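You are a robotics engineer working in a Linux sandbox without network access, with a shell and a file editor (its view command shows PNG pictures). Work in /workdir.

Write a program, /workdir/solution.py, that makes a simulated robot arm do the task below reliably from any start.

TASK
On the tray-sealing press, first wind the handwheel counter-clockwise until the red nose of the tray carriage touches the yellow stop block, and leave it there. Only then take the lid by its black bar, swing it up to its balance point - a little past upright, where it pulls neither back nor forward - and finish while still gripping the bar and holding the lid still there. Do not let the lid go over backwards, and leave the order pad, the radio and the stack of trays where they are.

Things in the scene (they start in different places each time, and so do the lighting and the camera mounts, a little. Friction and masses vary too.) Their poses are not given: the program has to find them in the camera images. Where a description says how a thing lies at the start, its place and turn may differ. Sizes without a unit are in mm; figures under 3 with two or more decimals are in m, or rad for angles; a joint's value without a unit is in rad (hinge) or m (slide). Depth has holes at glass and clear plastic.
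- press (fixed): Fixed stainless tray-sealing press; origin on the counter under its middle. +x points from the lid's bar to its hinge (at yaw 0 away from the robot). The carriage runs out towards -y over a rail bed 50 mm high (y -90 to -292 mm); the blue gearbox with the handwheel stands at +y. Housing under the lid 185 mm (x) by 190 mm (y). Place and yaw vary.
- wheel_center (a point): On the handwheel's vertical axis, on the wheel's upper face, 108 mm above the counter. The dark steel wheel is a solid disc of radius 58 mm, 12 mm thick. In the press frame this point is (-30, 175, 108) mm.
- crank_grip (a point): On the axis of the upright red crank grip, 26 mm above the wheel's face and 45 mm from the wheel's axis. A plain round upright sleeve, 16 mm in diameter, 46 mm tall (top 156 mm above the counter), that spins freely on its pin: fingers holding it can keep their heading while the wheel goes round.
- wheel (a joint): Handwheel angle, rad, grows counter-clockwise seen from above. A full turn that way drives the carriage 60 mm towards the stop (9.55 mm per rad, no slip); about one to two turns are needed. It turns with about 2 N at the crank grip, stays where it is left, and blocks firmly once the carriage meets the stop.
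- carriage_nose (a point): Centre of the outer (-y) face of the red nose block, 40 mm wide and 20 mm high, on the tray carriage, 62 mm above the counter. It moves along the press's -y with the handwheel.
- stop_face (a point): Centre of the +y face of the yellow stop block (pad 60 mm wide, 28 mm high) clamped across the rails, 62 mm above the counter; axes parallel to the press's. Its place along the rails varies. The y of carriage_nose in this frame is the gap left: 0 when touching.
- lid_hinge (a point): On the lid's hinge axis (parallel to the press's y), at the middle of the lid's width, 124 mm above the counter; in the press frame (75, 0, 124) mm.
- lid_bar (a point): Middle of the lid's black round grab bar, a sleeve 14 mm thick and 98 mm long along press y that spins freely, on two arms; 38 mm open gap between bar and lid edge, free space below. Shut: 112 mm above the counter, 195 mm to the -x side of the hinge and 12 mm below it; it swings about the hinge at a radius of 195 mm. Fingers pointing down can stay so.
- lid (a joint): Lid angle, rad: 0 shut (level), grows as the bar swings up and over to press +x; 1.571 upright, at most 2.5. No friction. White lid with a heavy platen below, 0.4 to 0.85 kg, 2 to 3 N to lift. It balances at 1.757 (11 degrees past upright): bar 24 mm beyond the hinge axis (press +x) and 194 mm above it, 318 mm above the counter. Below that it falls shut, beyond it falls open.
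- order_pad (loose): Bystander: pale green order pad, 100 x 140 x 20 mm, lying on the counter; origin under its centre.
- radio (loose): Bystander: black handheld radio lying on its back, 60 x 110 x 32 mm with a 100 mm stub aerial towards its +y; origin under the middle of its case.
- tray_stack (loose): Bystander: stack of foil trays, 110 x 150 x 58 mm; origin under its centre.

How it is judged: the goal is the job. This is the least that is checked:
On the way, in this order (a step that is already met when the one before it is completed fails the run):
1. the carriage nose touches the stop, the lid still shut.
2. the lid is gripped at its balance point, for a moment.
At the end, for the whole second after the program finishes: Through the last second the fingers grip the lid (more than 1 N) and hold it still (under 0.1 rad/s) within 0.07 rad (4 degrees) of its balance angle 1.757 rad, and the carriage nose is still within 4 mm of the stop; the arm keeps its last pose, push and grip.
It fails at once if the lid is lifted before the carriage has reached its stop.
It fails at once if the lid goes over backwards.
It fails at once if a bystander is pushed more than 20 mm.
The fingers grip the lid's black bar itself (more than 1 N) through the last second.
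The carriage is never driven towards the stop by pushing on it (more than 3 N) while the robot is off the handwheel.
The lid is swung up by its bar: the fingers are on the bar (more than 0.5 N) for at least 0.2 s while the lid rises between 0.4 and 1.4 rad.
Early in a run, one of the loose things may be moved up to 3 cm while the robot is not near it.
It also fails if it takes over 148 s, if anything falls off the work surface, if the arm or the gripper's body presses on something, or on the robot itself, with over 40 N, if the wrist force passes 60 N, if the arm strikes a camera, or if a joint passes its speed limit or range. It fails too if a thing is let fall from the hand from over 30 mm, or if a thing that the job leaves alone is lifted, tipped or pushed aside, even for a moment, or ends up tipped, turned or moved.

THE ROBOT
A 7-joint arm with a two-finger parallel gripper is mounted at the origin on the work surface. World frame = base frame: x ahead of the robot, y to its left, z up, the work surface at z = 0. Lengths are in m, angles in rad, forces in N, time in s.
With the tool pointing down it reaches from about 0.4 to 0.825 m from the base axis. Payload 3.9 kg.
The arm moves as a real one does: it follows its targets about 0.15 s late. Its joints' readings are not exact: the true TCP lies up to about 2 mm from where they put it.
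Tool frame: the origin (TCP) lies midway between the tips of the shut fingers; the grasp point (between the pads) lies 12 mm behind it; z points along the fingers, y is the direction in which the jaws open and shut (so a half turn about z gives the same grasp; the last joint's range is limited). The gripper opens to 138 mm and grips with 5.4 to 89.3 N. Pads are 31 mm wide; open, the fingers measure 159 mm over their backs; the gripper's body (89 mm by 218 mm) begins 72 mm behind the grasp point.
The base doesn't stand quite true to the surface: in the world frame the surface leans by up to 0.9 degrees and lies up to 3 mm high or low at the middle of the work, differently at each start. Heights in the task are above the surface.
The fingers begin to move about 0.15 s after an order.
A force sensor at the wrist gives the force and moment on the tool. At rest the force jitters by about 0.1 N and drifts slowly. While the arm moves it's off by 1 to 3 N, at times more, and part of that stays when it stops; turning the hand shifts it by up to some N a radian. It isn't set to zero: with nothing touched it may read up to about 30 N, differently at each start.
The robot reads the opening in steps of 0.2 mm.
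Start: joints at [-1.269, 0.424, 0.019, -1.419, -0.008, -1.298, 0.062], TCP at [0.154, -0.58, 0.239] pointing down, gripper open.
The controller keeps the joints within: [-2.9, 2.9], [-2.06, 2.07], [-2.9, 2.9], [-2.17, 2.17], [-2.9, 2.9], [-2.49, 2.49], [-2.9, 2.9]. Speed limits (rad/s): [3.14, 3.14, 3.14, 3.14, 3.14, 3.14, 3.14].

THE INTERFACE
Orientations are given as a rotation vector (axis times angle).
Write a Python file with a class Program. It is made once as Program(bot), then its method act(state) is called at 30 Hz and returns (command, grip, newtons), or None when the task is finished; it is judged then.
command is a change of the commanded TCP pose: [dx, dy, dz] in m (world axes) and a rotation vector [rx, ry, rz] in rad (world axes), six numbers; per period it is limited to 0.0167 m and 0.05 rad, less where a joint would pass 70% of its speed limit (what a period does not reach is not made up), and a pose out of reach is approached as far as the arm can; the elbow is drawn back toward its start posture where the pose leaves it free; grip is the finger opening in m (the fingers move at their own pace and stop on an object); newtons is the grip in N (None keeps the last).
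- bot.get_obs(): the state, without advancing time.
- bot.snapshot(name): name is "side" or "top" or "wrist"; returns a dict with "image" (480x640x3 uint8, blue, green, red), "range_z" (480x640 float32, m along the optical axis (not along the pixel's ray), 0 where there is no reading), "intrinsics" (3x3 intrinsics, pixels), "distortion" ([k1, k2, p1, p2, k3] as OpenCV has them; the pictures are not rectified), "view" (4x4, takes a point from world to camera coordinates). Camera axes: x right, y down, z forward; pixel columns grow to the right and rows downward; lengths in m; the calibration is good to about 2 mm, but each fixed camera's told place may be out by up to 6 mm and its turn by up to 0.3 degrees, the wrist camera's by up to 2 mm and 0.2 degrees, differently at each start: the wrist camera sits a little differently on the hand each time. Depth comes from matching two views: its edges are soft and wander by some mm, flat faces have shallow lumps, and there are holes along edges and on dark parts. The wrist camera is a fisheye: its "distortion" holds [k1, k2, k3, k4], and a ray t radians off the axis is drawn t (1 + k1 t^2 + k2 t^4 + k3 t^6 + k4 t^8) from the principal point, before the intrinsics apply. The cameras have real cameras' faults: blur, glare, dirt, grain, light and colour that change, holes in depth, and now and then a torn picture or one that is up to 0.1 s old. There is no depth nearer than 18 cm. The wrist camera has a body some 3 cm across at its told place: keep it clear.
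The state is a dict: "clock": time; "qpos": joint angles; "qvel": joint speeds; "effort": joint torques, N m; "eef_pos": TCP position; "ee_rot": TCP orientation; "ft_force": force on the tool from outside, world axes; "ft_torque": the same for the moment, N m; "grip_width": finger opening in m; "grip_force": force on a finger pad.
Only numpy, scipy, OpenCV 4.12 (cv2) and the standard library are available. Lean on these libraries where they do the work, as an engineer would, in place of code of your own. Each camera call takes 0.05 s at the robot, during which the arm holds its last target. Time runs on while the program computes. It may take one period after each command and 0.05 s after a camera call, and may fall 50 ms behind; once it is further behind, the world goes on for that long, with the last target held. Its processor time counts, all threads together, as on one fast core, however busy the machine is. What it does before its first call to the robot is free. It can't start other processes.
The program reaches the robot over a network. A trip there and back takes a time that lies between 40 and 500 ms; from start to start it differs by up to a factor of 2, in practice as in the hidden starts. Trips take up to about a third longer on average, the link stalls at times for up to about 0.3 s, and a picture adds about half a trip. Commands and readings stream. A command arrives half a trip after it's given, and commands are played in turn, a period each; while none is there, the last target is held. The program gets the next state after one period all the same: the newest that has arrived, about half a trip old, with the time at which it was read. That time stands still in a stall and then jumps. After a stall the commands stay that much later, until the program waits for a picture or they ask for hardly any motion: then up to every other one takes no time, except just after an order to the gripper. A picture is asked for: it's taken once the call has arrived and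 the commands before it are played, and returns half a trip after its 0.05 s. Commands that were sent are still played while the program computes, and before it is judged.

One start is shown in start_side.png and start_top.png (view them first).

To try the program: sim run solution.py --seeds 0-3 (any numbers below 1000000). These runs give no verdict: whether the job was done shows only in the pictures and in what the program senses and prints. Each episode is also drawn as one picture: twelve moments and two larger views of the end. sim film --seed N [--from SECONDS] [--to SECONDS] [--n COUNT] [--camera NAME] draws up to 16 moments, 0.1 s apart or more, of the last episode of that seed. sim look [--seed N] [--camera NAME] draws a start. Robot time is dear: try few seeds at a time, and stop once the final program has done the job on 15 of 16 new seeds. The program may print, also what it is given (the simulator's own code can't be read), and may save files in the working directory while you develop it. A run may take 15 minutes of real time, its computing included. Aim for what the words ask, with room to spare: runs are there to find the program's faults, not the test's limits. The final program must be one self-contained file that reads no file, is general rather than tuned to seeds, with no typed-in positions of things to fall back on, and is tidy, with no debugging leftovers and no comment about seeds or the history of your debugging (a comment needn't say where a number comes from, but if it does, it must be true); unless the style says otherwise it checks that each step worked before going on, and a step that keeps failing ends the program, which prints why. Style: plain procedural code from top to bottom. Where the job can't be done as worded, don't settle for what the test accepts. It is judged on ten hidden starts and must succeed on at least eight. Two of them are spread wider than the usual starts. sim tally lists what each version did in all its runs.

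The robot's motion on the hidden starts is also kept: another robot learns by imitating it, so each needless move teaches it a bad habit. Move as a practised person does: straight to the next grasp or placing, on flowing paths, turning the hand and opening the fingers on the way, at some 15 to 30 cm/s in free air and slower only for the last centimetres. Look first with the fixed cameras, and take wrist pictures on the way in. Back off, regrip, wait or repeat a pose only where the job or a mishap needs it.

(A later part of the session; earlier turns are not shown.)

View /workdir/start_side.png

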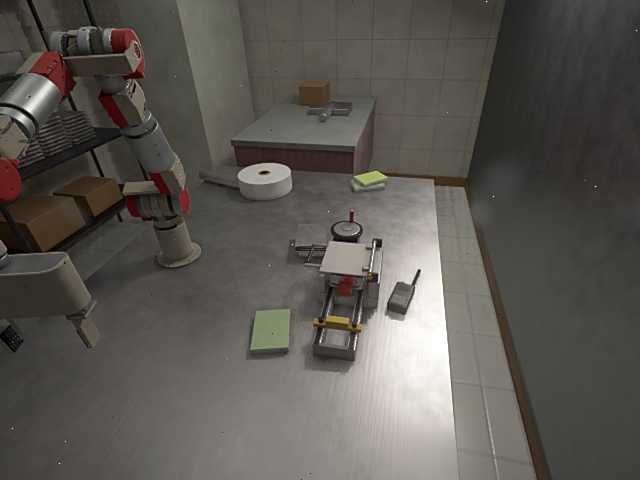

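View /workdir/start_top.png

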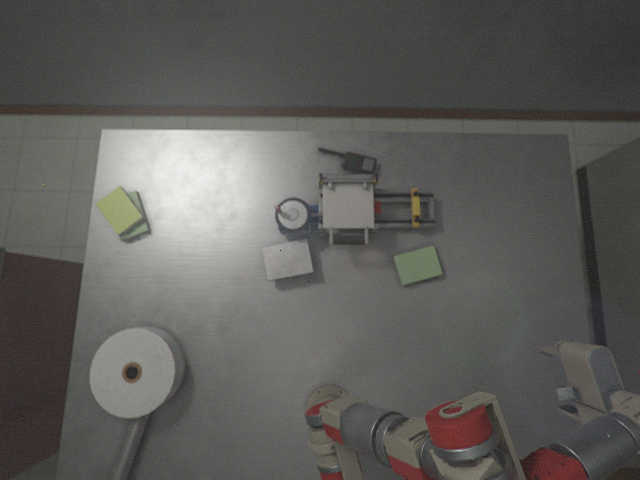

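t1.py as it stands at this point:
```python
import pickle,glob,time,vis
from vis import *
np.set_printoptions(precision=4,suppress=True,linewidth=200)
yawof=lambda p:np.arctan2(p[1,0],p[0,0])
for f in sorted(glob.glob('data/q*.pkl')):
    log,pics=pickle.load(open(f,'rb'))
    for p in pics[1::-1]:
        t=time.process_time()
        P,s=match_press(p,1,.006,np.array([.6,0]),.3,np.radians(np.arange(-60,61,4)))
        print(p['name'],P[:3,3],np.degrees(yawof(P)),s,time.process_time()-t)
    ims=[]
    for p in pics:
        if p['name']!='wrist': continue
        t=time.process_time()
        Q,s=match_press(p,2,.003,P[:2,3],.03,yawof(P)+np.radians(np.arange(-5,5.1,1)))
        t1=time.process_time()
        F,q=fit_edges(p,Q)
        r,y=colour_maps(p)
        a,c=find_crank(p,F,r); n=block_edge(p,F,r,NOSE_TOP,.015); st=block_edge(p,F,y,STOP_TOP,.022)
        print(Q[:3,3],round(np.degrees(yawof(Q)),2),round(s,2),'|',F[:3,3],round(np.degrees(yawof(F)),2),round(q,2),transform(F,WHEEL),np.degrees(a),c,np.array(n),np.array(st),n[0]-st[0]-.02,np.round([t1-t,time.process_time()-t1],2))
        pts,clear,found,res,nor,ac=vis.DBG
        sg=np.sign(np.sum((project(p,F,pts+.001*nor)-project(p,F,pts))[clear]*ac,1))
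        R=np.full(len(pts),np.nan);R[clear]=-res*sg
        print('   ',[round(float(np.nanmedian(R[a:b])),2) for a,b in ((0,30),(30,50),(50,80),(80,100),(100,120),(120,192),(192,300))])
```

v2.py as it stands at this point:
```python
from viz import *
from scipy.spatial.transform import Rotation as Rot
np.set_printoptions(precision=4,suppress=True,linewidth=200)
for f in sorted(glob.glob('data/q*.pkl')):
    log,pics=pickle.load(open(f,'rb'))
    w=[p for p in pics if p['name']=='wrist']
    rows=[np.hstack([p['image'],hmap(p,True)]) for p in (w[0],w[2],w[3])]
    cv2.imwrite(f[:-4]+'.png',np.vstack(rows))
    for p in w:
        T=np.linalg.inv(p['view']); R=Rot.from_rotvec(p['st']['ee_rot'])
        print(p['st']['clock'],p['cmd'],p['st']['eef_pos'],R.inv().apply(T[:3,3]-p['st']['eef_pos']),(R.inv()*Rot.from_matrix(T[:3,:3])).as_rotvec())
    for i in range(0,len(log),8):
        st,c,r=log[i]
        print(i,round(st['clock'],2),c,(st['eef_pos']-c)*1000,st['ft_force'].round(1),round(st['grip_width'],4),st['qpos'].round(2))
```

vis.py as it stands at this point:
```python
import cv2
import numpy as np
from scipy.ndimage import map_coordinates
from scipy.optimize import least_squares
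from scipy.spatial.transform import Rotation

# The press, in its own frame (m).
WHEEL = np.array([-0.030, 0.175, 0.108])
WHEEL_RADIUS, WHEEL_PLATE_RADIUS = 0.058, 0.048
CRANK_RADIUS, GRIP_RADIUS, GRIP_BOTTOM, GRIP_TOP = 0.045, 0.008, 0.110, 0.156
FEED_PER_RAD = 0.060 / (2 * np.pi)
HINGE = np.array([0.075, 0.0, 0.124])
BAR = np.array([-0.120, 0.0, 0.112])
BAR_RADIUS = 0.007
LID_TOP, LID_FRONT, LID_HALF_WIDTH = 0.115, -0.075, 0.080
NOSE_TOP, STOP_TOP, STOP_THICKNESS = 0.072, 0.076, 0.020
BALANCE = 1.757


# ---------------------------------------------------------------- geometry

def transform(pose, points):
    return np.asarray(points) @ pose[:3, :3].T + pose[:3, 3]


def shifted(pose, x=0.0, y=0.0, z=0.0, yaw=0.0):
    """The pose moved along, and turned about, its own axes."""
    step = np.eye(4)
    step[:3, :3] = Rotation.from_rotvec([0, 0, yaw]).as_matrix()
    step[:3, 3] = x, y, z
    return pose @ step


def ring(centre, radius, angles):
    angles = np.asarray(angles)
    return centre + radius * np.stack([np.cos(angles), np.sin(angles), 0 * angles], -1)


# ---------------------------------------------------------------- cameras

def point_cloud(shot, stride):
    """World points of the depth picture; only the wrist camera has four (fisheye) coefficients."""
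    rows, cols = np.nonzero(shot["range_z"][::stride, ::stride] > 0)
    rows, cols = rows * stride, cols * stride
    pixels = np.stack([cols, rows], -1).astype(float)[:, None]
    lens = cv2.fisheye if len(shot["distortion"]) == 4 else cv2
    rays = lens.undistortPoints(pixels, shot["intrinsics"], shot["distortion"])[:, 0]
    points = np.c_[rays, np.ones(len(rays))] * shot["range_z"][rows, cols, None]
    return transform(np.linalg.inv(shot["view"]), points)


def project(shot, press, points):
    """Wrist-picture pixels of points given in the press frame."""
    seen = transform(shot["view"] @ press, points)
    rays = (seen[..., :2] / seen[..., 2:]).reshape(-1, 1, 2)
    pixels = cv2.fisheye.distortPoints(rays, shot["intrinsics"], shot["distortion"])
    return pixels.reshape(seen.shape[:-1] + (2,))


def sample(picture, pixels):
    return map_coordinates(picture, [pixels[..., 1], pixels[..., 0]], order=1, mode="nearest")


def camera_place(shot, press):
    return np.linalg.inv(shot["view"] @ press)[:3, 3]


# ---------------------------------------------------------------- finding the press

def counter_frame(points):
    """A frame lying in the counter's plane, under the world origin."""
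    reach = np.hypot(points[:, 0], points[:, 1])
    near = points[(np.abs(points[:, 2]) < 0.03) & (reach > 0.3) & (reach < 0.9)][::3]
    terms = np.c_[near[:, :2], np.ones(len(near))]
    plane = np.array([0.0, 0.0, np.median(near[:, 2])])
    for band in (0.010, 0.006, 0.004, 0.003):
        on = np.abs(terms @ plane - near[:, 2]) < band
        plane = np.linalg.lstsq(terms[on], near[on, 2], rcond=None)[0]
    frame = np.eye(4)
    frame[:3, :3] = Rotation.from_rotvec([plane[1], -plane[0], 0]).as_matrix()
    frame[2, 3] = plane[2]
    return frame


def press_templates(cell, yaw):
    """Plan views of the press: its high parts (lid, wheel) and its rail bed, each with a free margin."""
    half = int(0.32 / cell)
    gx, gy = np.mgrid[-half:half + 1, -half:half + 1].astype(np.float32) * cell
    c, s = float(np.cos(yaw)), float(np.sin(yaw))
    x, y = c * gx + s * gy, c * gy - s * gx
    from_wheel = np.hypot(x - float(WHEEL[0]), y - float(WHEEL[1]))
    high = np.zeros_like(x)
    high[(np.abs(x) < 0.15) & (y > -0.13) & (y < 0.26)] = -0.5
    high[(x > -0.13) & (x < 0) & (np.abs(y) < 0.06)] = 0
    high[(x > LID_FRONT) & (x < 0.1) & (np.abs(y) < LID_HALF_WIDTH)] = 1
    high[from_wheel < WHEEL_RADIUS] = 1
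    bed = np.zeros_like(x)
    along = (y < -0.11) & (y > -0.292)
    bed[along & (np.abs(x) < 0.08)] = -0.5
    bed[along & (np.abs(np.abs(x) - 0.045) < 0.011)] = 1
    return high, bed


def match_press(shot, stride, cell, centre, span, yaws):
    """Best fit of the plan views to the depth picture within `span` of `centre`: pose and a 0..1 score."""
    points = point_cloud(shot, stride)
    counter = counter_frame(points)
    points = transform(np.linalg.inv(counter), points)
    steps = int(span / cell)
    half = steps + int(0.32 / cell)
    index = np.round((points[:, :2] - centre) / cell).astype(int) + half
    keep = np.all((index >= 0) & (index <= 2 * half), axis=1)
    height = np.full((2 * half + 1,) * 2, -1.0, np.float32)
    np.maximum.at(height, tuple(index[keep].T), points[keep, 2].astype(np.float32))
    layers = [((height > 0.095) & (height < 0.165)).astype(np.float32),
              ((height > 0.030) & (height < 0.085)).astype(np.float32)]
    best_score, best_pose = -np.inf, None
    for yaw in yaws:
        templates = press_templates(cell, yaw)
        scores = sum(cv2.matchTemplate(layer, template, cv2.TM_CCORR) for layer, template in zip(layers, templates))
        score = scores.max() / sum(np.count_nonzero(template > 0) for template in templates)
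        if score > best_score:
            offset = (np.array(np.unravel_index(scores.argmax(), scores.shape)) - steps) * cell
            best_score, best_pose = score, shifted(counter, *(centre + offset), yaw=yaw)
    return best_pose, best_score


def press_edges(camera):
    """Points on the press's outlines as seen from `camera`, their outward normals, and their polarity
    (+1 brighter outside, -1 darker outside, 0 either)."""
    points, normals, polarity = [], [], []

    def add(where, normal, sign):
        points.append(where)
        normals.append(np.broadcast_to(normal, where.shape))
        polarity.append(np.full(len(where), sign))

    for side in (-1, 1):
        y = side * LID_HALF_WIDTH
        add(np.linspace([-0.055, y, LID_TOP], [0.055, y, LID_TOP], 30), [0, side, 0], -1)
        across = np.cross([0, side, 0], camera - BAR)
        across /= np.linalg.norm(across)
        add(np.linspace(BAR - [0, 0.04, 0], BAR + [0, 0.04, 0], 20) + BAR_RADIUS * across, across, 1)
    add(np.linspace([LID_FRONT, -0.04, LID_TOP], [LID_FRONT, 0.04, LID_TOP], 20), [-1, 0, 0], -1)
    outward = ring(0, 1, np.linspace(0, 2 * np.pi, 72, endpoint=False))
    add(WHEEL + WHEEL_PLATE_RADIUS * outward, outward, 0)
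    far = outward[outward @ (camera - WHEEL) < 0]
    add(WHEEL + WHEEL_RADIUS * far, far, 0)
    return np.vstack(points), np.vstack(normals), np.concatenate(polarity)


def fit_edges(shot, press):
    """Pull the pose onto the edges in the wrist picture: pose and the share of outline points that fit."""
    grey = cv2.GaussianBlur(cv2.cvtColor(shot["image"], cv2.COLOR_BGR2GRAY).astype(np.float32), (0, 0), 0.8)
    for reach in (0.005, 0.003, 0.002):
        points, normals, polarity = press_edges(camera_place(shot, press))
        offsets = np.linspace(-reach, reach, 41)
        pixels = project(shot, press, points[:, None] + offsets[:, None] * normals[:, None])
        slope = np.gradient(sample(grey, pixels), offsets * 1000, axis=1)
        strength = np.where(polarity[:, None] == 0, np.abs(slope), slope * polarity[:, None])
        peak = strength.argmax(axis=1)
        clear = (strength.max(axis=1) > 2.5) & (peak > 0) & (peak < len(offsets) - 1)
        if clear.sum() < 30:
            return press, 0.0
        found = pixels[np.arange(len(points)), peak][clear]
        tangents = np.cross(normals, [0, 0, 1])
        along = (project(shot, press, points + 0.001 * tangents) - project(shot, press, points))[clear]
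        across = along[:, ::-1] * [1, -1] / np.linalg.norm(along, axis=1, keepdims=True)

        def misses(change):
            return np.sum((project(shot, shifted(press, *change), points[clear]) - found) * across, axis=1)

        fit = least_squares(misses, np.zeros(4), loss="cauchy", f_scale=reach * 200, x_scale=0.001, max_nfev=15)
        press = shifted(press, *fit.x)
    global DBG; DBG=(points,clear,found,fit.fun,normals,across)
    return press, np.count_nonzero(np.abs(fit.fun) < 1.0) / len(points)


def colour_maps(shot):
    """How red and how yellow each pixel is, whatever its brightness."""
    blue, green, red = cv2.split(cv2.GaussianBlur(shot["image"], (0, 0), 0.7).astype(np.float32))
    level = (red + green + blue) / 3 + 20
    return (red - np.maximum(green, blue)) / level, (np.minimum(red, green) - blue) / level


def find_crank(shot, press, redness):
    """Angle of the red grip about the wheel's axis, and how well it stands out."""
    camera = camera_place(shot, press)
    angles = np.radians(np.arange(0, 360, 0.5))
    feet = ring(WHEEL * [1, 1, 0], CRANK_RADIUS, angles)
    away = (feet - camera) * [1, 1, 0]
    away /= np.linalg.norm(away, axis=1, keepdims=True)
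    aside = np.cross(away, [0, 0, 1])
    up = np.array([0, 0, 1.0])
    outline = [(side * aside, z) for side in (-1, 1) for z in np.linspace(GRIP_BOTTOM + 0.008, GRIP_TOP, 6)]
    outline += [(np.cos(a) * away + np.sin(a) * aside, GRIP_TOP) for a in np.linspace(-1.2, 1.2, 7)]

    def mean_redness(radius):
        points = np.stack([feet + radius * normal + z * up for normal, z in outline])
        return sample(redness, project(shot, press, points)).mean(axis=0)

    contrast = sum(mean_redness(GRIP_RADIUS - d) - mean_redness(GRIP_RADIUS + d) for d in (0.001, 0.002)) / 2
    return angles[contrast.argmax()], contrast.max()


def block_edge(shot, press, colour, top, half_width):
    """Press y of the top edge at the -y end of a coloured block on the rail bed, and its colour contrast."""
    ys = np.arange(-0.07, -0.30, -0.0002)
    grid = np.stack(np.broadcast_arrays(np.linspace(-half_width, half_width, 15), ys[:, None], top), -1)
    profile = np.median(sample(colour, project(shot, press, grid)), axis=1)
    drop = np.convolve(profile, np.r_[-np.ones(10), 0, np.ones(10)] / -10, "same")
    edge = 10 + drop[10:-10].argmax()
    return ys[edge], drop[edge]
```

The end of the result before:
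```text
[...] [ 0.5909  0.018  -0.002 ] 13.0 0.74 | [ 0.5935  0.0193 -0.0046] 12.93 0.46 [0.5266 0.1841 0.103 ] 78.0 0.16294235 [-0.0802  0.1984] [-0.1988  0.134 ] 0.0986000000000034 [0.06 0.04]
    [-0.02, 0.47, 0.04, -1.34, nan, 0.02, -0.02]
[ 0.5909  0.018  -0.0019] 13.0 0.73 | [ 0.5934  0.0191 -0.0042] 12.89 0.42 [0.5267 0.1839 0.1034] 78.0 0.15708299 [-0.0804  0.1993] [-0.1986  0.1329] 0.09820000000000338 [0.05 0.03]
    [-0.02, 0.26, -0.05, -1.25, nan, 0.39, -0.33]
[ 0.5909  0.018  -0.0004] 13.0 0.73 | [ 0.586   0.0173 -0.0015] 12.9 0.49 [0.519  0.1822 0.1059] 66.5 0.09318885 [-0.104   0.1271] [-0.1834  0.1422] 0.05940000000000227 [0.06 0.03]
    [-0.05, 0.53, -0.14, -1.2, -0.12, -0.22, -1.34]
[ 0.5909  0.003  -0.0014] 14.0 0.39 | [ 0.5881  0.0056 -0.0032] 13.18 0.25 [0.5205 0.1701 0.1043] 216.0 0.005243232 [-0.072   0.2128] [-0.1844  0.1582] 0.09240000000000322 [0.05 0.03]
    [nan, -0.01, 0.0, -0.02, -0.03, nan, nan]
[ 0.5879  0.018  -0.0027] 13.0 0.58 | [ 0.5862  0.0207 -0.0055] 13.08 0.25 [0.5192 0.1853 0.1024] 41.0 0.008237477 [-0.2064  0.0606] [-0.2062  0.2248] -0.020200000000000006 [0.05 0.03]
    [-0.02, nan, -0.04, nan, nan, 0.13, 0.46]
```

```bash
cd /workdir; sed -i 's|np.r_\[-np.ones(10), 0, np.ones(10)\] / -10|np.r_[-np.ones(10), 0, np.ones(10)] / 10|' vis.py; cat > t2.py <<'E'
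import pickle,glob,time,vis
from vis import *
np.set_printoptions(precision=2,suppress=True,linewidth=200)
yawof=lambda p:np.arctan2(p[1,0],p[0,0])
def edge(p,F,g,pts,nor,reach=.004):
    o=np.linspace(-reach,reach,81)
    px=project(p,F,pts[:,None]+o[:,None]*nor[:,None])
    s=np.abs(np.gradient(sample(g,px),o*1000,axis=1))
    return o[s.argmax(1)]*1000, s.max(1)
ims=[]
for f in sorted(glob.glob('data/q*.pkl')):
    log,pics=pickle.load(open(f,'rb'))
    P,s=match_press(pics[0],1,.006,np.array([.6,0]),.3,np.radians(np.arange(-60,61,4)))
    for p in [p for p in pics if p['name']=='wrist'][1:3]:
        Q,s=match_press(p,2,.003,P[:2,3],.03,yawof(P)+np.radians(np.arange(-5,5.1,1)))
        F,q=fit_edges(p,Q); F[2,3]=Q[2,3]
        g=cv2.GaussianBlur(cv2.cvtColor(p['image'],6).astype(np.float32),(0,0),.6)
        pts,nor,pol=press_edges(camera_place(p,F))
        d,s=edge(p,F,g,pts,nor,.006)
        print(camera_place(p,F)*1000)
        for a,b in ((0,30),(30,50),(50,80),(80,100),(100,120),(120,192),(192,300)): print(d[a:b][::2].round(1), np.median(s[a:b]).round())
        im=cv2.resize(p['image'],None,fx=3,fy=3,interpolation=cv2.INTER_CUBIC)
        for u in project(p,F,pts): cv2.circle(im,tuple(np.round((u*3+1)).astype(int)),1,(0,255,0),-1)
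        ims.append(im[100:1050,0:1700])
cv2.imwrite('m.png',np.vstack(ims[:2]))
E
python3 t2.py
```

View /workdir/m.png

```text
[ 30.95 -40.73 480.35]
[-0.3 -0.3 -0.3 -0.3 -0.3 -0.3 -0.3 -0.3 -0.3 -0.3 -0.4 -0.4 -0.4 -0.4 -0.4] 55.0
[-1.2 -1.2 -1.3 -1.3 -1.3 -1.3 -1.3 -1.3  2.7  0.3] 64.0
[-1.5  6.  -0.9 -1.  -0.6 -0.7 -1.2 -0.7 -0.6 -1.  -0.9 -0.6 -0.9 -0.7 -0.9] 59.0
[0.8 0.9 0.9 0.5 0.5 0.6 0.5 0.5 6.  5.4] 73.0
[-1.3 -1.3 -1.3 -1.2 -1.2 -1.3 -1.5 -2.1  0.5  2.4] 6.0
[-1.9 -2.2 -2.2 -1.8 -2.2 -2.4  6.  -6.  -2.1 -2.6 -0.9 -1.3 -1.8 -1.8 -1.9 -1.3 -1.3 -1.5 -1.2 -1.   1.8 -1.3 -1.5 -1.  -1.  -1.2 -1.2 -1.2 -0.7 -1.2 -1.3 -1.3 -1.3 -1.5 -1.6 -1.6] 34.0
[-1.3 -1.3 -1.8 -2.2 -1.6 -1.8 -3.2 -3.2 -3.4 -3.9 -3.9 -2.8 -3.3 -3.3  2.4 -2.6  5.  -2.6] 36.0
[-29.72 119.64 396.89]
[-2.2 -2.6 -2.2 -1.8 -2.4 -2.6 -2.4 -2.2 -2.6 -2.7 -2.1 -2.7 -2.6 -2.7 -2.4] 40.0
[-1.2 -1.2 -1.3 -1.2 -1.3 -1.3 -1.  -1.  -1.  -1. ] 46.0
[1.2 1.4 1.1 1.2 1.2 1.4 1.4 1.4 1.2 1.4 1.1 1.4 1.4 1.2 1.4] 54.0
[0.9 0.9 0.8 0.9 0.9 0.6 0.9 0.8 0.6 0.9] 56.0
[-1.  -1.3 -1.  -1.2 -1.2 -1.3 -1.3 -0.9 -1.  -1.2] 27.0
[-1.6 -1.5 -1.5 -1.3 -1.3 -1.  -5.4 -6.  -1.2 -1.5 -1.3 -1.6 -1.3 -1.5 -1.5 -1.8 -1.8 -1.9 -2.2 -2.1 -2.4 -2.6 -2.6 -2.7 -2.7 -2.7 -2.7 -2.4 -2.6 -2.6 -2.2 -2.1 -1.9 -2.1 -1.8 -1.6] 75.0
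[-0.9 -1.2 -0.9 -1.  -1.3 -1.3  3.2 -1.  -1.3 -1.2 -1.6 -1.3 -1.3 -1.5 -1.5 -3.6 -1.8 -2.6] 53.0
[ 22.54 -86.41 491.49]
[-0.3 -0.4 -0.3  0.   0.8 -0.3  0.   0.3 -0.3  0.2 -0.4  0.3  0.3  0.2  0. ] 37.0
[-5.1 -4.8 -4.9 -5.2 -4.8 -4.8 -4.9 -4.5 -4.9 -4.8] 53.0
[ 2.4 -1.2 -1.5 -0.9 -1.8 -1.2 -0.9 -1.  -1.  -1.  -1.  -0.9 -0.7 -0.6 -0.9] 43.0
[-2.8 -1.2  0.   2.1  3.3 -5.1  3.2  4.1  4.2  5.1] 9.0
[ 4.1  6.   3.8  5.   6.   0.   5.3  3.2  0.6 -5.7] 1.0
[-0.6 -0.6 -0.7 -0.6  0.3  1.1  2.4  4.5 -3.2 -2.1 -2.1  0.6  3.6  4.5  6.   6.   6.  -0.1  2.7 -5.4  6.   6.   5.1  3.4  1.2 -0.7 -1.6 -3.3 -5.6 -6.   2.6  1.8 -0.3  2.3  0.6  0.3] 25.0
[-1.9  2.1 -0.7 -6.  -6.  -6.   2.   0.3 -1.8 -0.3  1.7 -6.  -4.6 -3.4 -2.1 -2.4 -1.3 -1.3] 19.0
[ 49.27  83.57 408.94]
[-0.4 -0.6 -0.7 -0.7 -0.3 -0.6 -0.6 -0.7 -0.7 -0.4 -0.9 -0.7 -1.  -0.7 -0.7] 39.0
[ 3.8  2.3  0.8 -5.9 -5.6 -4.8 -6.  -1.5  4.2 -2.2] 5.0
[-0.3 -0.3 -0.1 -0.1 -0.3  0.  -0.1  0.  -0.1  0.   0.   0.2  0.2  0.3  0.3] 52.0
[-0.1 -0.1 -0.4 -0.3 -0.3  2.   4.2  5.9 -2.1 -0.4] 30.0
[-0.9 -0.9 -0.6 -0.7 -0.7 -0.4 -0.4 -0.6 -0.3 -0.3] 34.0
[-4.6 -3.3 -3.2 -2.8 -2.7 -2.4  3.4  3.6  5.6 -1.2  0.2  0.8 -4.2  4.7  5.4 -0.3 -0.6  0.2 -0.4 -0.3 -0.6 -0.7 -1.2 -1.3 -1.6 -1.6 -2.1 -2.2 -2.4 -2.7 -2.7 -3.4 -3.2 -3.4 -3.4 -3. ] 36.0
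[-1.8 -1.8 -1.8 -6.   5.7 -3.8  0.8 -5.2 -0.3  6.   1.1 -2.6 -3.8 -3.8 -1.  -0.9 -1.2 -1. ] 17.0
```

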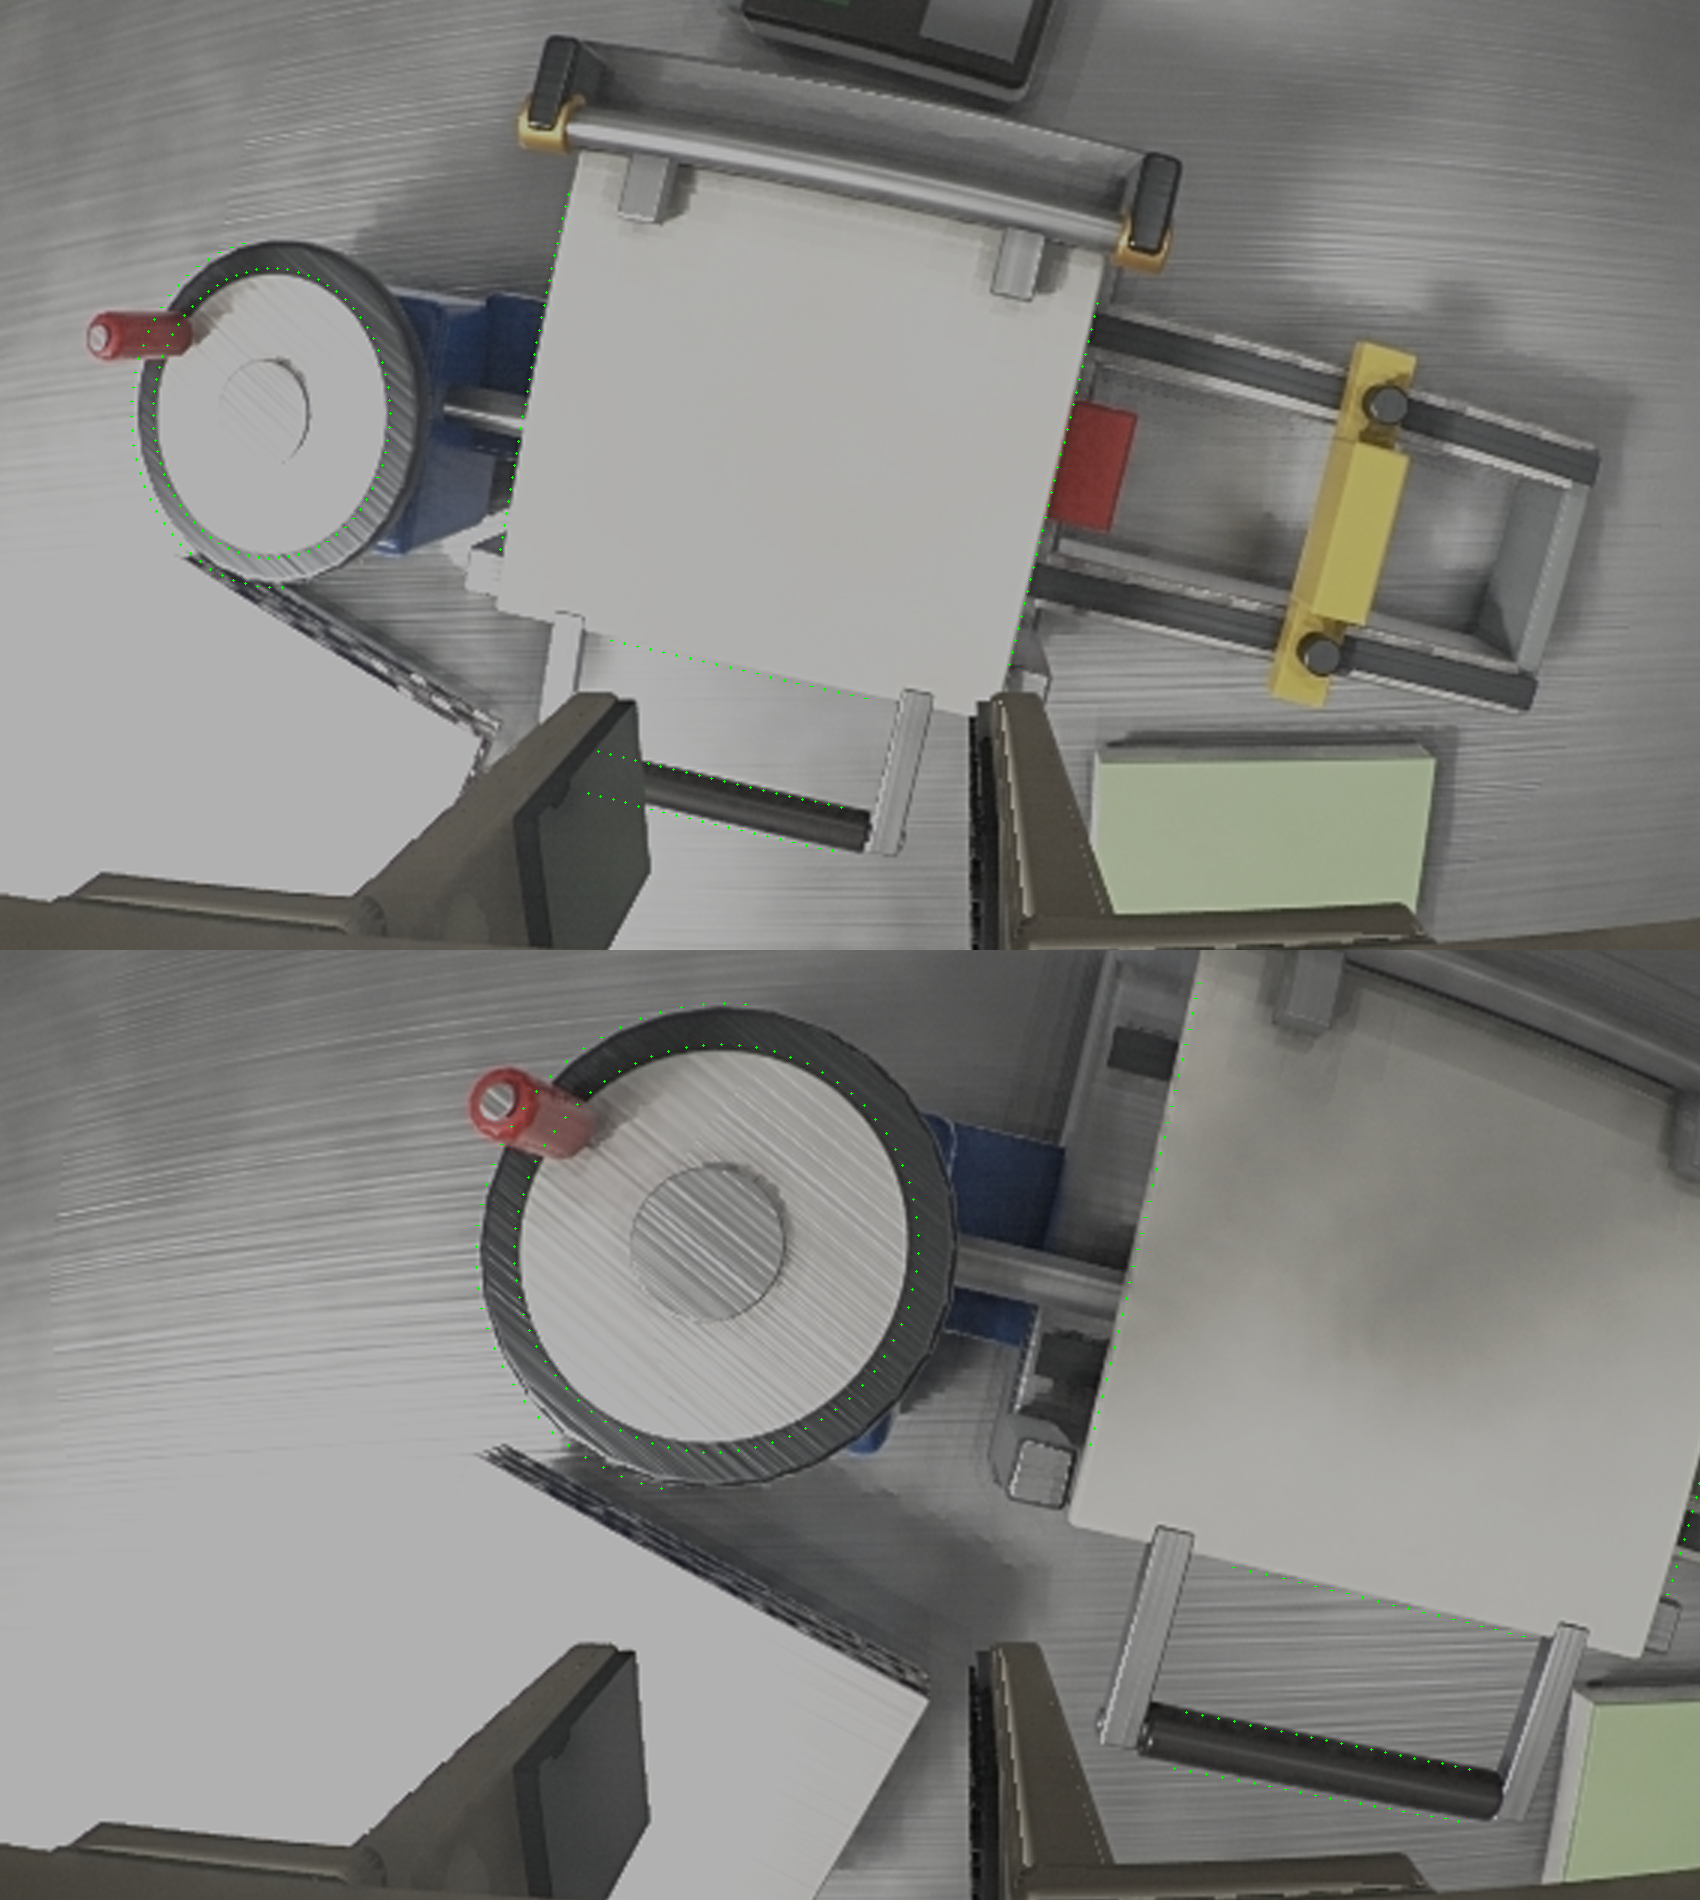

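```bash
cd /workdir; sed -i 's/0.058, 0.048/0.058, 0.046/' vis.py; python3 t1.py 2>&1 | grep -v -i warn
```

```text
  print('   ',[round(float(np.nanmedian(R[a:b])),2) for a,b in ((0,30),(30,50),(50,80),(80,100),(100,120),(120,192),(192,300))])
side [ 0.618  -0.012   0.0009] -11.99840216667705 0.7357032457496137 0.5303336489999999
top [ 0.618  -0.006   0.0046] -11.999170671254246 0.8643740340030912 0.4890044630000001
[ 0.618  -0.015   0.0037] -13.0 0.83 | [ 0.6157 -0.0121  0.0015] -13.69 0.69 [0.6282 0.1647 0.1099] 63.0 0.20017052 [-0.1064  0.3173] [-0.2022  0.1616] 0.07580000000000274 [0.05 0.03]
    [-0.0, -0.15, -0.18, -0.3, -0.99, 0.19, -1.04]
[ 0.618  -0.015   0.0038] -13.0 0.82 | [ 0.6157 -0.012   0.0012] -13.55 0.72 [0.6278 0.1649 0.1096] 62.0 0.19241184 [-0.1066  0.3103] [-0.2024  0.1617] 0.07580000000000274 [0.05 0.03]
    [-0.04, -0.23, -0.19, -0.51, -0.55, 0.28, -0.94]
[ 0.621  -0.012   0.0046] -13.0 0.77 | [ 0.6176 -0.0111  0.0026] -13.41 0.8 [0.6291 0.1658 0.111 ] 62.0 0.346076 [-0.185   0.0278] [-0.1996  0.0777] -0.005399999999999582 [0.05 0.03]
    [-0.09, -0.04, 0.06, -0.49, -0.31, 0.58, -1.59]
[ 0.618 -0.024  0.004] -14.0 0.44 | [ 0.6135 -0.0215 -0.0024] -13.41 0.29 [0.6249 0.1556 0.1056] 21.5 0.0025005192 [-0.0958  0.3668] [-0.2814  0.0379] 0.16560000000000535 [0.05 0.03]
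    [-0.03, -0.29, 0.9, -0.36, -0.03, nan, nan]
[ 0.618  -0.012   0.0028] -13.0 0.6 | [ 0.6134 -0.0117  0.0019] -14.25 0.43 [0.6279 0.165  0.1104] 193.5 0.02917234 [-0.106   0.3141] [-0.2004  0.159 ] 0.0744000000000027 [0.05 0.03]
    [-0.1, -0.14, -0.06, -0.14, -0.96, 0.03, -0.32]
side [ 0.5879  0.018  -0.003 ] 12.000802244980912 0.5846213292117465 0.5048055329999999
top [ 0.588   0.024  -0.0061] 12.00174830272203 0.6221020092735703 0.4898950110000002
[ 0.5909  0.018  -0.002 ] 13.0 0.74 | [ 0.594   0.0192 -0.004 ] 12.77 0.43 [0.5276 0.1842 0.1035] 79.5 0.1577766 [-0.107   0.2469] [-0.2278  0.1794] 0.10080000000000346 [0.06 0.03]
    [-0.04, 0.5, -0.07, -1.47, nan, 0.72, -0.05]
[ 0.5909  0.018  -0.0019] 13.0 0.73 | [ 0.5889  0.018  -0.0041] 13.24 0.46 [0.5211 0.1825 0.1034] 70.0 0.17323688 [-0.107   0.2463] [-0.228   0.1753] 0.10100000000000346 [0.05 0.03]
    [0.04, -0.06, -0.03, 0.1, nan, -0.23, 0.42]
[ 0.5909  0.018  -0.0004] 13.0 0.73 | [ 0.5854  0.0173 -0.0011] 13.22 0.64 [0.5175 0.1818 0.1064] 63.50000000000001 0.10017946 [-0.108   0.1071] [-0.2294  0.1553] 0.10140000000000347 [0.05 0.03]
    [-0.13, -0.04, -0.28, -0.43, -1.09, -0.11, -0.52]
[ 0.5909  0.003  -0.0014] 14.0 0.39 | [ 0.5881  0.0056 -0.0032] 13.18 0.25 [0.5205 0.1701 0.1043] 216.0 0.005243232 [-0.0958  0.282 ] [-0.217   0.2121] 0.10120000000000347 [0.05 0.03]
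    [nan, -0.01, 0.0, -0.02, -0.03, nan, nan]
[ 0.5879  0.018  -0.0027] 13.0 0.58 | [ 0.5878  0.021  -0.0055] 13.07 0.25 [0.5208 0.1856 0.1023] 43.5 0.008248416 [-0.1084  0.152 ] [-0.2278  0.2496] 0.09940000000000342 [0.05 0.03]
    [0.03, nan, 0.03, nan, nan, 0.32, -0.52]
```

```bash
cd /workdir; python3 - <<'E'
s=open('vis.py').read()
a=s.index('def fit_edges'); b=s.index('def colour_maps')
s=s[:a]+'''def edge_strengths(shot, grey, press, offsets):
    """The outline, and for each of its points the pixels and edge strengths at `offsets` along its normal."""
    points, normals, polarity = press_edges(camera_place(shot, press))
    pixels = project(shot, press, points[:, None] + offsets[:, None] * normals[:, None])
    strength = np.gradient(sample(grey, pixels), offsets * 1000, axis=1) * polarity[:, None]
    return points, normals, pixels, strength


def fit_edges(shot, press):
    """Pull the pose onto the edges in the wrist picture: pose and the share of outline points that fit."""
    grey = cv2.GaussianBlur(cv2.cvtColor(shot["image"], cv2.COLOR_BGR2GRAY).astype(np.float32), (0, 0), 0.8)

    # Search shifts and turns for the one that puts the whole outline on strong edges.
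    offsets = np.linspace(-0.02, 0.02, 81)
    points, normals, _, strength = edge_strengths(shot, grey, press, offsets)
    trials = np.mgrid[-0.008:0.008:17j, -0.008:0.008:17j, -0.03:0.03:11j].reshape(3, -1).T
    levers = np.c_[normals[:, :2], np.cross(points, normals)[:, 2]]
    index = np.clip(np.round((trials @ levers.T - offsets[0]) / 0.0005).astype(int), 0, len(offsets) - 1)
    x, y, yaw = trials[np.tanh(strength / 25)[np.arange(len(points)), index].sum(axis=1).argmax()]
    press = shifted(press, x, y, yaw=yaw)

    # Then fit to the nearest edge at each point.
    for reach in (0.003, 0.002):
        offsets = np.linspace(-reach, reach, 41)
        points, normals, pixels, strength = edge_strengths(shot, grey, press, offsets)
        peak = strength.argmax(axis=1)
        clear = (strength.max(axis=1) > 2.5) & (peak > 0) & (peak < len(offsets) - 1)
        if clear.sum() < 30:
            return press, 0.0
        found = pixels[np.arange(len(points)), peak][clear]
        tangents = np.cross(normals, [0, 0, 1])
        along = (project(shot, press, points + 0.001 * tangents) - project(shot, press, points))[clear]
        across = along[:, ::-1] * [1, -1] / np.linalg.norm(along, axis=1, keepdims=True)

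        def misses(change):
            return np.sum((project(shot, shifted(press, *change), points[clear]) - found) * across, axis=1)

        fit = least_squares(misses, np.zeros(4), loss="cauchy", f_scale=0.5, x_scale=0.001, max_nfev=15)
        press = shifted(press, *fit.x)
    global DBG; DBG=(points,clear,found,fit.fun,normals,across)
    return press, np.count_nonzero(np.abs(fit.fun) < 1.0) / len(points)


'''+s[b:]
s=s.replace('''outward, outward, 0)
    far = outward[outward @ (camera - WHEEL) < 0]
    add(WHEEL + WHEEL_RADIUS * far, far, 0)
''','''outward, outward, -1)
''').replace("(+1 brighter outside, -1 darker outside, 0 either)","(+1 brighter outside, -1 darker outside)")
open('vis.py','w').write(s)
E
python3 t1.py 2>&1 | grep -v -i warn
cat > mot.py <<'E'


# ---------------------------------------------------------------- moving
PERIOD = 1 / 30
GRASP_DEPTH = 0.012
CAMERA_IN_TOOL = np.array([0.066, 0.024, -0.179])
from types import SimpleNamespace
from scipy.interpolate import BSpline

def pointing_down(press, heading):
    return Rotation.from_matrix(shifted(press, yaw=heading)[:3, :3]) * Rotation.from_rotvec([np.pi, 0, 0])

def step_to(arm, position, rotation=None):
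    rotation = arm.rotation if rotation is None else rotation
    command = np.r_[position - arm.position, (rotation * arm.rotation.inv()).as_rotvec()]
    arm.position, arm.rotation = np.array(position), rotation
    return command

def hold(arm, seconds):
    for _ in range(round(seconds / PERIOD)):
        yield np.zeros(6)

def progress(length, speed, rise, fall):
    """Share of the way covered after each period: cruise at `speed` between smooth ramps (s)."""
    duration = max(length / speed + (rise + fall) / 2, rise + fall)
    t = np.arange(0.5 * PERIOD, duration, PERIOD)
    ramp = np.clip(np.minimum(t / rise, (duration - t) / fall), 0, 1)
    covered = np.cumsum(1 - np.cos(np.pi * ramp))
    return covered / covered[-1]

def glide(arm, corners, rotation, speed=0.27, rise=0.5, fall=0.8):
    corners = np.vstack([arm.position, corners])
    degree = min(2, len(corners) - 1)
    knots = np.r_[np.zeros(degree), np.linspace(0, 1, len(corners) - degree + 1), np.ones(degree)]
    path = BSpline(knots, corners, degree)(np.linspace(0, 1, 200))
    way = np.r_[0, np.cumsum(np.linalg.norm(np.diff(path, axis=0), axis=1))]
    start = arm.rotation
    turn = (rotation * start.inv()).as_rotvec()
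    for share in progress(way[-1], speed, rise, fall):
        u = min(share / 0.85, 1)
        yield step_to(arm, [np.interp(share * way[-1], way, axis) for axis in path.T], Rotation.from_rotvec(turn * u*u*(3-2*u)) * start)

def job(bot, arm):
    shot = bot.snapshot("top"); arm.pics.append(shot)
    press, score = match_press(shot, 1, 0.008, np.array([0.6, 0]), 0.25, np.radians(np.arange(-60, 61, 4)))
    hand = pointing_down(press, 0)
    arm.opening = 0.05
    yield from glide(arm, [transform(press, [-0.03, -0.055, 0.51]) - hand.apply(CAMERA_IN_TOOL)], hand)
    yield from hold(arm, 0.3)
    shot = bot.snapshot("wrist"); arm.pics.append(shot)
    yaw = np.arctan2(press[1, 0], press[0, 0])
    press, s2 = match_press(shot, 2, 0.003, press[:2, 3], 0.03, yaw + np.radians(np.arange(-5, 5.1, 1)))
    z0=press[2,3]
    press, q = fit_edges(shot, press)
    red, yellow = colour_maps(shot)
    angle, c = find_crank(shot, press, red)
    nose, cn = block_edge(shot, press, red, NOSE_TOP, 0.015)
    stop, cs = block_edge(shot, press, yellow, STOP_TOP, 0.022)
    gap = nose - stop - STOP_THICKNESS
    print('scores', np.round([score, s2, q, c, cn, cs], 2), press[:3, 3].round(4), round(z0,4), 'yaw', np.degrees(yaw).round(1), 'crank', np.degrees(angle), 'nose', nose, 'gap', gap)
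    st = bot.get_obs()
    print('resync', (st['eef_pos'] - arm.position).round(4), (Rotation.from_rotvec(st['ee_rot']) * arm.rotation.inv()).as_rotvec().round(4))
    arm.position, arm.rotation = st['eef_pos'].copy(), Rotation.from_rotvec(st['ee_rot'])
    arm.info.update(press=press, angle=angle, gap=gap)
    centre = WHEEL + [0, 0, 0.016]
    grasp = ring(centre, CRANK_RADIUS, angle)
    arm.phase = 'toCrank'
    yield from glide(arm, transform(press, [grasp + [0, 0, 0.1], grasp + [0, 0, 0.02], grasp]), pointing_down(press, 0))
    arm.phase = 'close'
    yield from hold(arm, 0.1)
    arm.opening, arm.newtons = 0.0, GRIP
    while arm.state['grip_force'] < 2: yield np.zeros(6)
    yield from hold(arm, 0.3)
    zero = np.mean([l[1]['ft_force'] for l in arm.log if l[0]=='close'][8:16],axis=0)
    arm.info['zero'] = zero
    arm.phase = 'wind'
    total = (gap - 0.004) / FEED_PER_RAD
    for share in progress(total, 1.6, 0.6, 0.8):
        a = angle + share * total
        yield step_to(arm, transform(press, ring(centre, CRANK_RADIUS, a)))
    arm.phase = 'creep'
    for i in range(200):
        a += 0.2 * PERIOD
        yield step_to(arm, transform(press, ring(centre, CRANK_RADIUS, a)))
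        r = transform(np.linalg.inv(press), arm.state['eef_pos']) - centre
        t = press[:3, :3] @ np.array([-r[1], r[0], 0]) / np.hypot(*r[:2])
        if (arm.state['ft_force'] - zero) @ t < -7: break
    arm.phase = 'stay'
    yield from hold(arm, 1)
    print('block gap', (a - angle) * FEED_PER_RAD - gap)
    arm.opening = 0.036
    arm.phase = 'open'
    yield from hold(arm, 0.6)
    here = transform(np.linalg.inv(press), arm.position)
    bar = BAR - [0, 0, GRASP_DEPTH]
    arm.phase = 'toBar'
    yield from glide(arm, transform(press, [here + [0, 0, 0.035], here + [0, 0, 0.085], bar + [0, 0, 0.11], bar + [0, 0, 0.03], bar]), pointing_down(press, -np.pi / 2), speed=0.2)
    arm.phase = 'close2'
    yield from hold(arm, 0.1)
    arm.opening, arm.newtons = 0.0, GRIP
    while arm.state['grip_force'] < 2: yield np.zeros(6)
    yield from hold(arm, 0.3)
    arm.phase = 'swing'
    for share in progress(BALANCE, 0.6, 0.8, 1.2):
        p = HINGE + Rotation.from_rotvec([0, share * BALANCE, 0]).apply(BAR - HINGE) - [0, 0, GRASP_DEPTH]
        yield step_to(arm, transform(press, p))
    arm.phase = 'end'
    yield from hold(arm, 1.5)

GRIP = 10
class Program:
    def __init__(self, bot):
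        st = bot.get_obs()
        self.arm = SimpleNamespace(position=st['eef_pos'].copy(), rotation=Rotation.from_rotvec(st['ee_rot']), opening=0.138, newtons=10, state=st, log=[], pics=[], info={}, phase='look')
        self.steps = job(bot, self.arm)
    def act(self, state):
        arm = self.arm
        arm.state = state
        c = next(self.steps, None)
        arm.log.append((arm.phase, state, arm.position.copy()))
        if c is None:
            import pickle, os, time
            pickle.dump((arm.log, arm.pics, arm.info), open(f'data/r{int(time.time())}_{os.getpid()}.pkl', 'wb'))
            return None
        return c, arm.opening, arm.newtons
E
cat vis.py mot.py > exp.py; sim run exp.py --seeds 0-1
```

```text
  return np.nanmean(a, axis, out=out, keepdims=keepdims)
  print('   ',[round(float(np.nanmedian(R[a:b])),2) for a,b in ((0,30),(30,50),(50,80),(80,100),(100,120),(120,192),(192,300))])
side [ 0.618  -0.012   0.0009] -11.99840216667705 0.7357032457496137 0.5468846090000001
top [ 0.618  -0.006   0.0046] -11.999170671254246 0.8643740340030912 0.4936590420000002
[ 0.618  -0.015   0.0037] -13.0 0.83 | [ 0.616  -0.0121  0.0023] -13.56 0.84 [0.6281 0.1647 0.1107] 62.50000000000001 0.1935989 [-0.1064  0.3179] [-0.202   0.1632] 0.07560000000000273 [0.05 0.1 ]
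    [-0.12, -0.15, -0.53, -0.37, -0.81, 0.37, nan]
[ 0.618  -0.015   0.0038] -13.0 0.82 | [ 0.616  -0.0121  0.0022] -13.43 0.85 [0.6278 0.1648 0.1107] 62.0 0.18661699 [-0.1064  0.313 ] [-0.202   0.1625] 0.07560000000000273 [0.19 0.11]
    [-0.18, -0.06, -0.51, -0.44, -0.49, 0.39, nan]
[ 0.621  -0.012   0.0046] -13.0 0.77 | [ 0.6178 -0.011   0.0031] -13.43 0.98 [0.6293 0.1659 0.1115] 62.0 0.32706332 [-0.1846  0.0277] [-0.1994  0.0774] -0.0051999999999995765 [0.18 0.11]
    [-0.29, -0.11, -0.03, -0.54, -0.25, 0.45, nan]
[ 0.618 -0.024  0.004] -14.0 0.44 | [ 0.6156 -0.013  -0.0026] -13.64 0.33 [0.6277 0.1641 0.1055] 339.0 0.00251979 [-0.1046  0.3663] [-0.286   0.0384] 0.1614000000000052 [0.2  0.11]
    [0.82, -0.19, -0.14, -0.34, -0.12, nan, nan]
[ 0.618  -0.012   0.0028] -13.0 0.6 | [ 0.614  -0.0121  0.0027] -14.75 0.46 [0.6301 0.1644 0.1112] 6.5 0.08983883 [-0.106  0.307] [-0.2002  0.1576] 0.0742000000000027 [0.19 0.11]
    [-0.11, 0.22, -0.29, -0.34, -0.6, 0.72, nan]
side [ 0.5879  0.018  -0.003 ] 12.000802244980912 0.5846213292117465 0.595490469
top [ 0.588   0.024  -0.0061] 12.00174830272203 0.6221020092735703 0.4801287260000002
[ 0.5909  0.018  -0.002 ] 13.0 0.74 | [ 0.5843  0.017  -0.001 ] 13.21 0.78 [0.5167 0.1814 0.1066] 63.0 0.16882627 [-0.1068  0.2467] [-0.2268  0.1795] 0.10000000000000343 [0.05 0.09]
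    [-0.02, -0.05, -1.28, -0.14, -0.87, 0.04, nan]
[ 0.5909  0.018  -0.0019] 13.0 0.73 | [ 0.5843  0.0169 -0.0011] 13.19 0.82 [0.5167 0.1814 0.1064] 63.0 0.16743907 [-0.1068  0.2451] [-0.2268  0.177 ] 0.10000000000000343 [0.21 0.1 ]
    [-0.04, -0.06, -1.02, -0.13, -0.7, 0.0, nan]
[ 0.5909  0.018  -0.0004] 13.0 0.73 | [ 0.5861  0.0177 -0.0006] 13.4 0.76 [0.5177 0.1819 0.1068] 63.50000000000001 0.09664314 [-0.1078  0.1002] [-0.2292  0.1557] 0.10140000000000347 [0.19 0.11]
    [-0.25, 0.25, -0.54, -1.08, -0.35, -0.06, nan]
[ 0.5909  0.003  -0.0014] 14.0 0.39 | [ 0.587   0.0099 -0.0027] 13.11 0.33 [0.5197 0.1745 0.1048] 137.5 0.0056801736 [-0.1002  0.2807] [-0.2212  0.2126] 0.10100000000000346 [0.21 0.11]
    [-0.03, -0.11, 1.38, -0.13, -0.0, nan, nan]
[ 0.5879  0.018  -0.0027] 13.0 0.58 | [ 0.5818  0.0195 -0.0052] 13.18 0.35 [0.5146 0.184  0.1026] 32.5 0.008119135 [-0.1084  0.1519] [-0.2276  0.2394] 0.09920000000000341 [0.21 0.11]
    [-0.01, nan, -0.02, nan, 0.03, 0.78, nan]
seed 0: ran (28.42 s, 0.1 s of it while the program computed)
  peaks (forces smoothed over 0.04 s; joint_speed as a share of its limit): {'wrist_N': 17.77, 'joint_speed': 0.36}
  printed:
    scores [0.87 0.84 0.9  0.2  0.32 0.15] [ 0.6161 -0.0125  0.0029] 0.0039 yaw -12.0 crank 62.50000000000001 nose -0.10600000000000104 gap 0.07560000000000273
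    resync [-0.0064 -0.0058  0.0037] [-0.0096 -0.007  -0.0097]
    block gap 0.0013476060878870877
seed 1: ran (29.46 s, 0.1 s of it while the program computed)
  peaks (forces smoothed over 0.04 s; joint_speed as a share of its limit): {'wrist_N': 22.98, 'joint_speed': 0.36}
  printed:
    scores [0.61 0.88 0.89 0.2  0.22 0.17] [ 0.584   0.0165 -0.0011] -0.0021 yaw 12.0 crank 63.50000000000001 nose -0.10660000000000106 gap 0.10060000000000345
    resync [-0.0043 -0.0084  0.0088] [-0.0047 -0.0084 -0.0076]
    block gap -0.00024394334303168286
seed 0 drawn, picture: /workdir/pics/film_6_0.png
seed 1 drawn, picture: /workdir/pics/film_6_1.png
2 run
```

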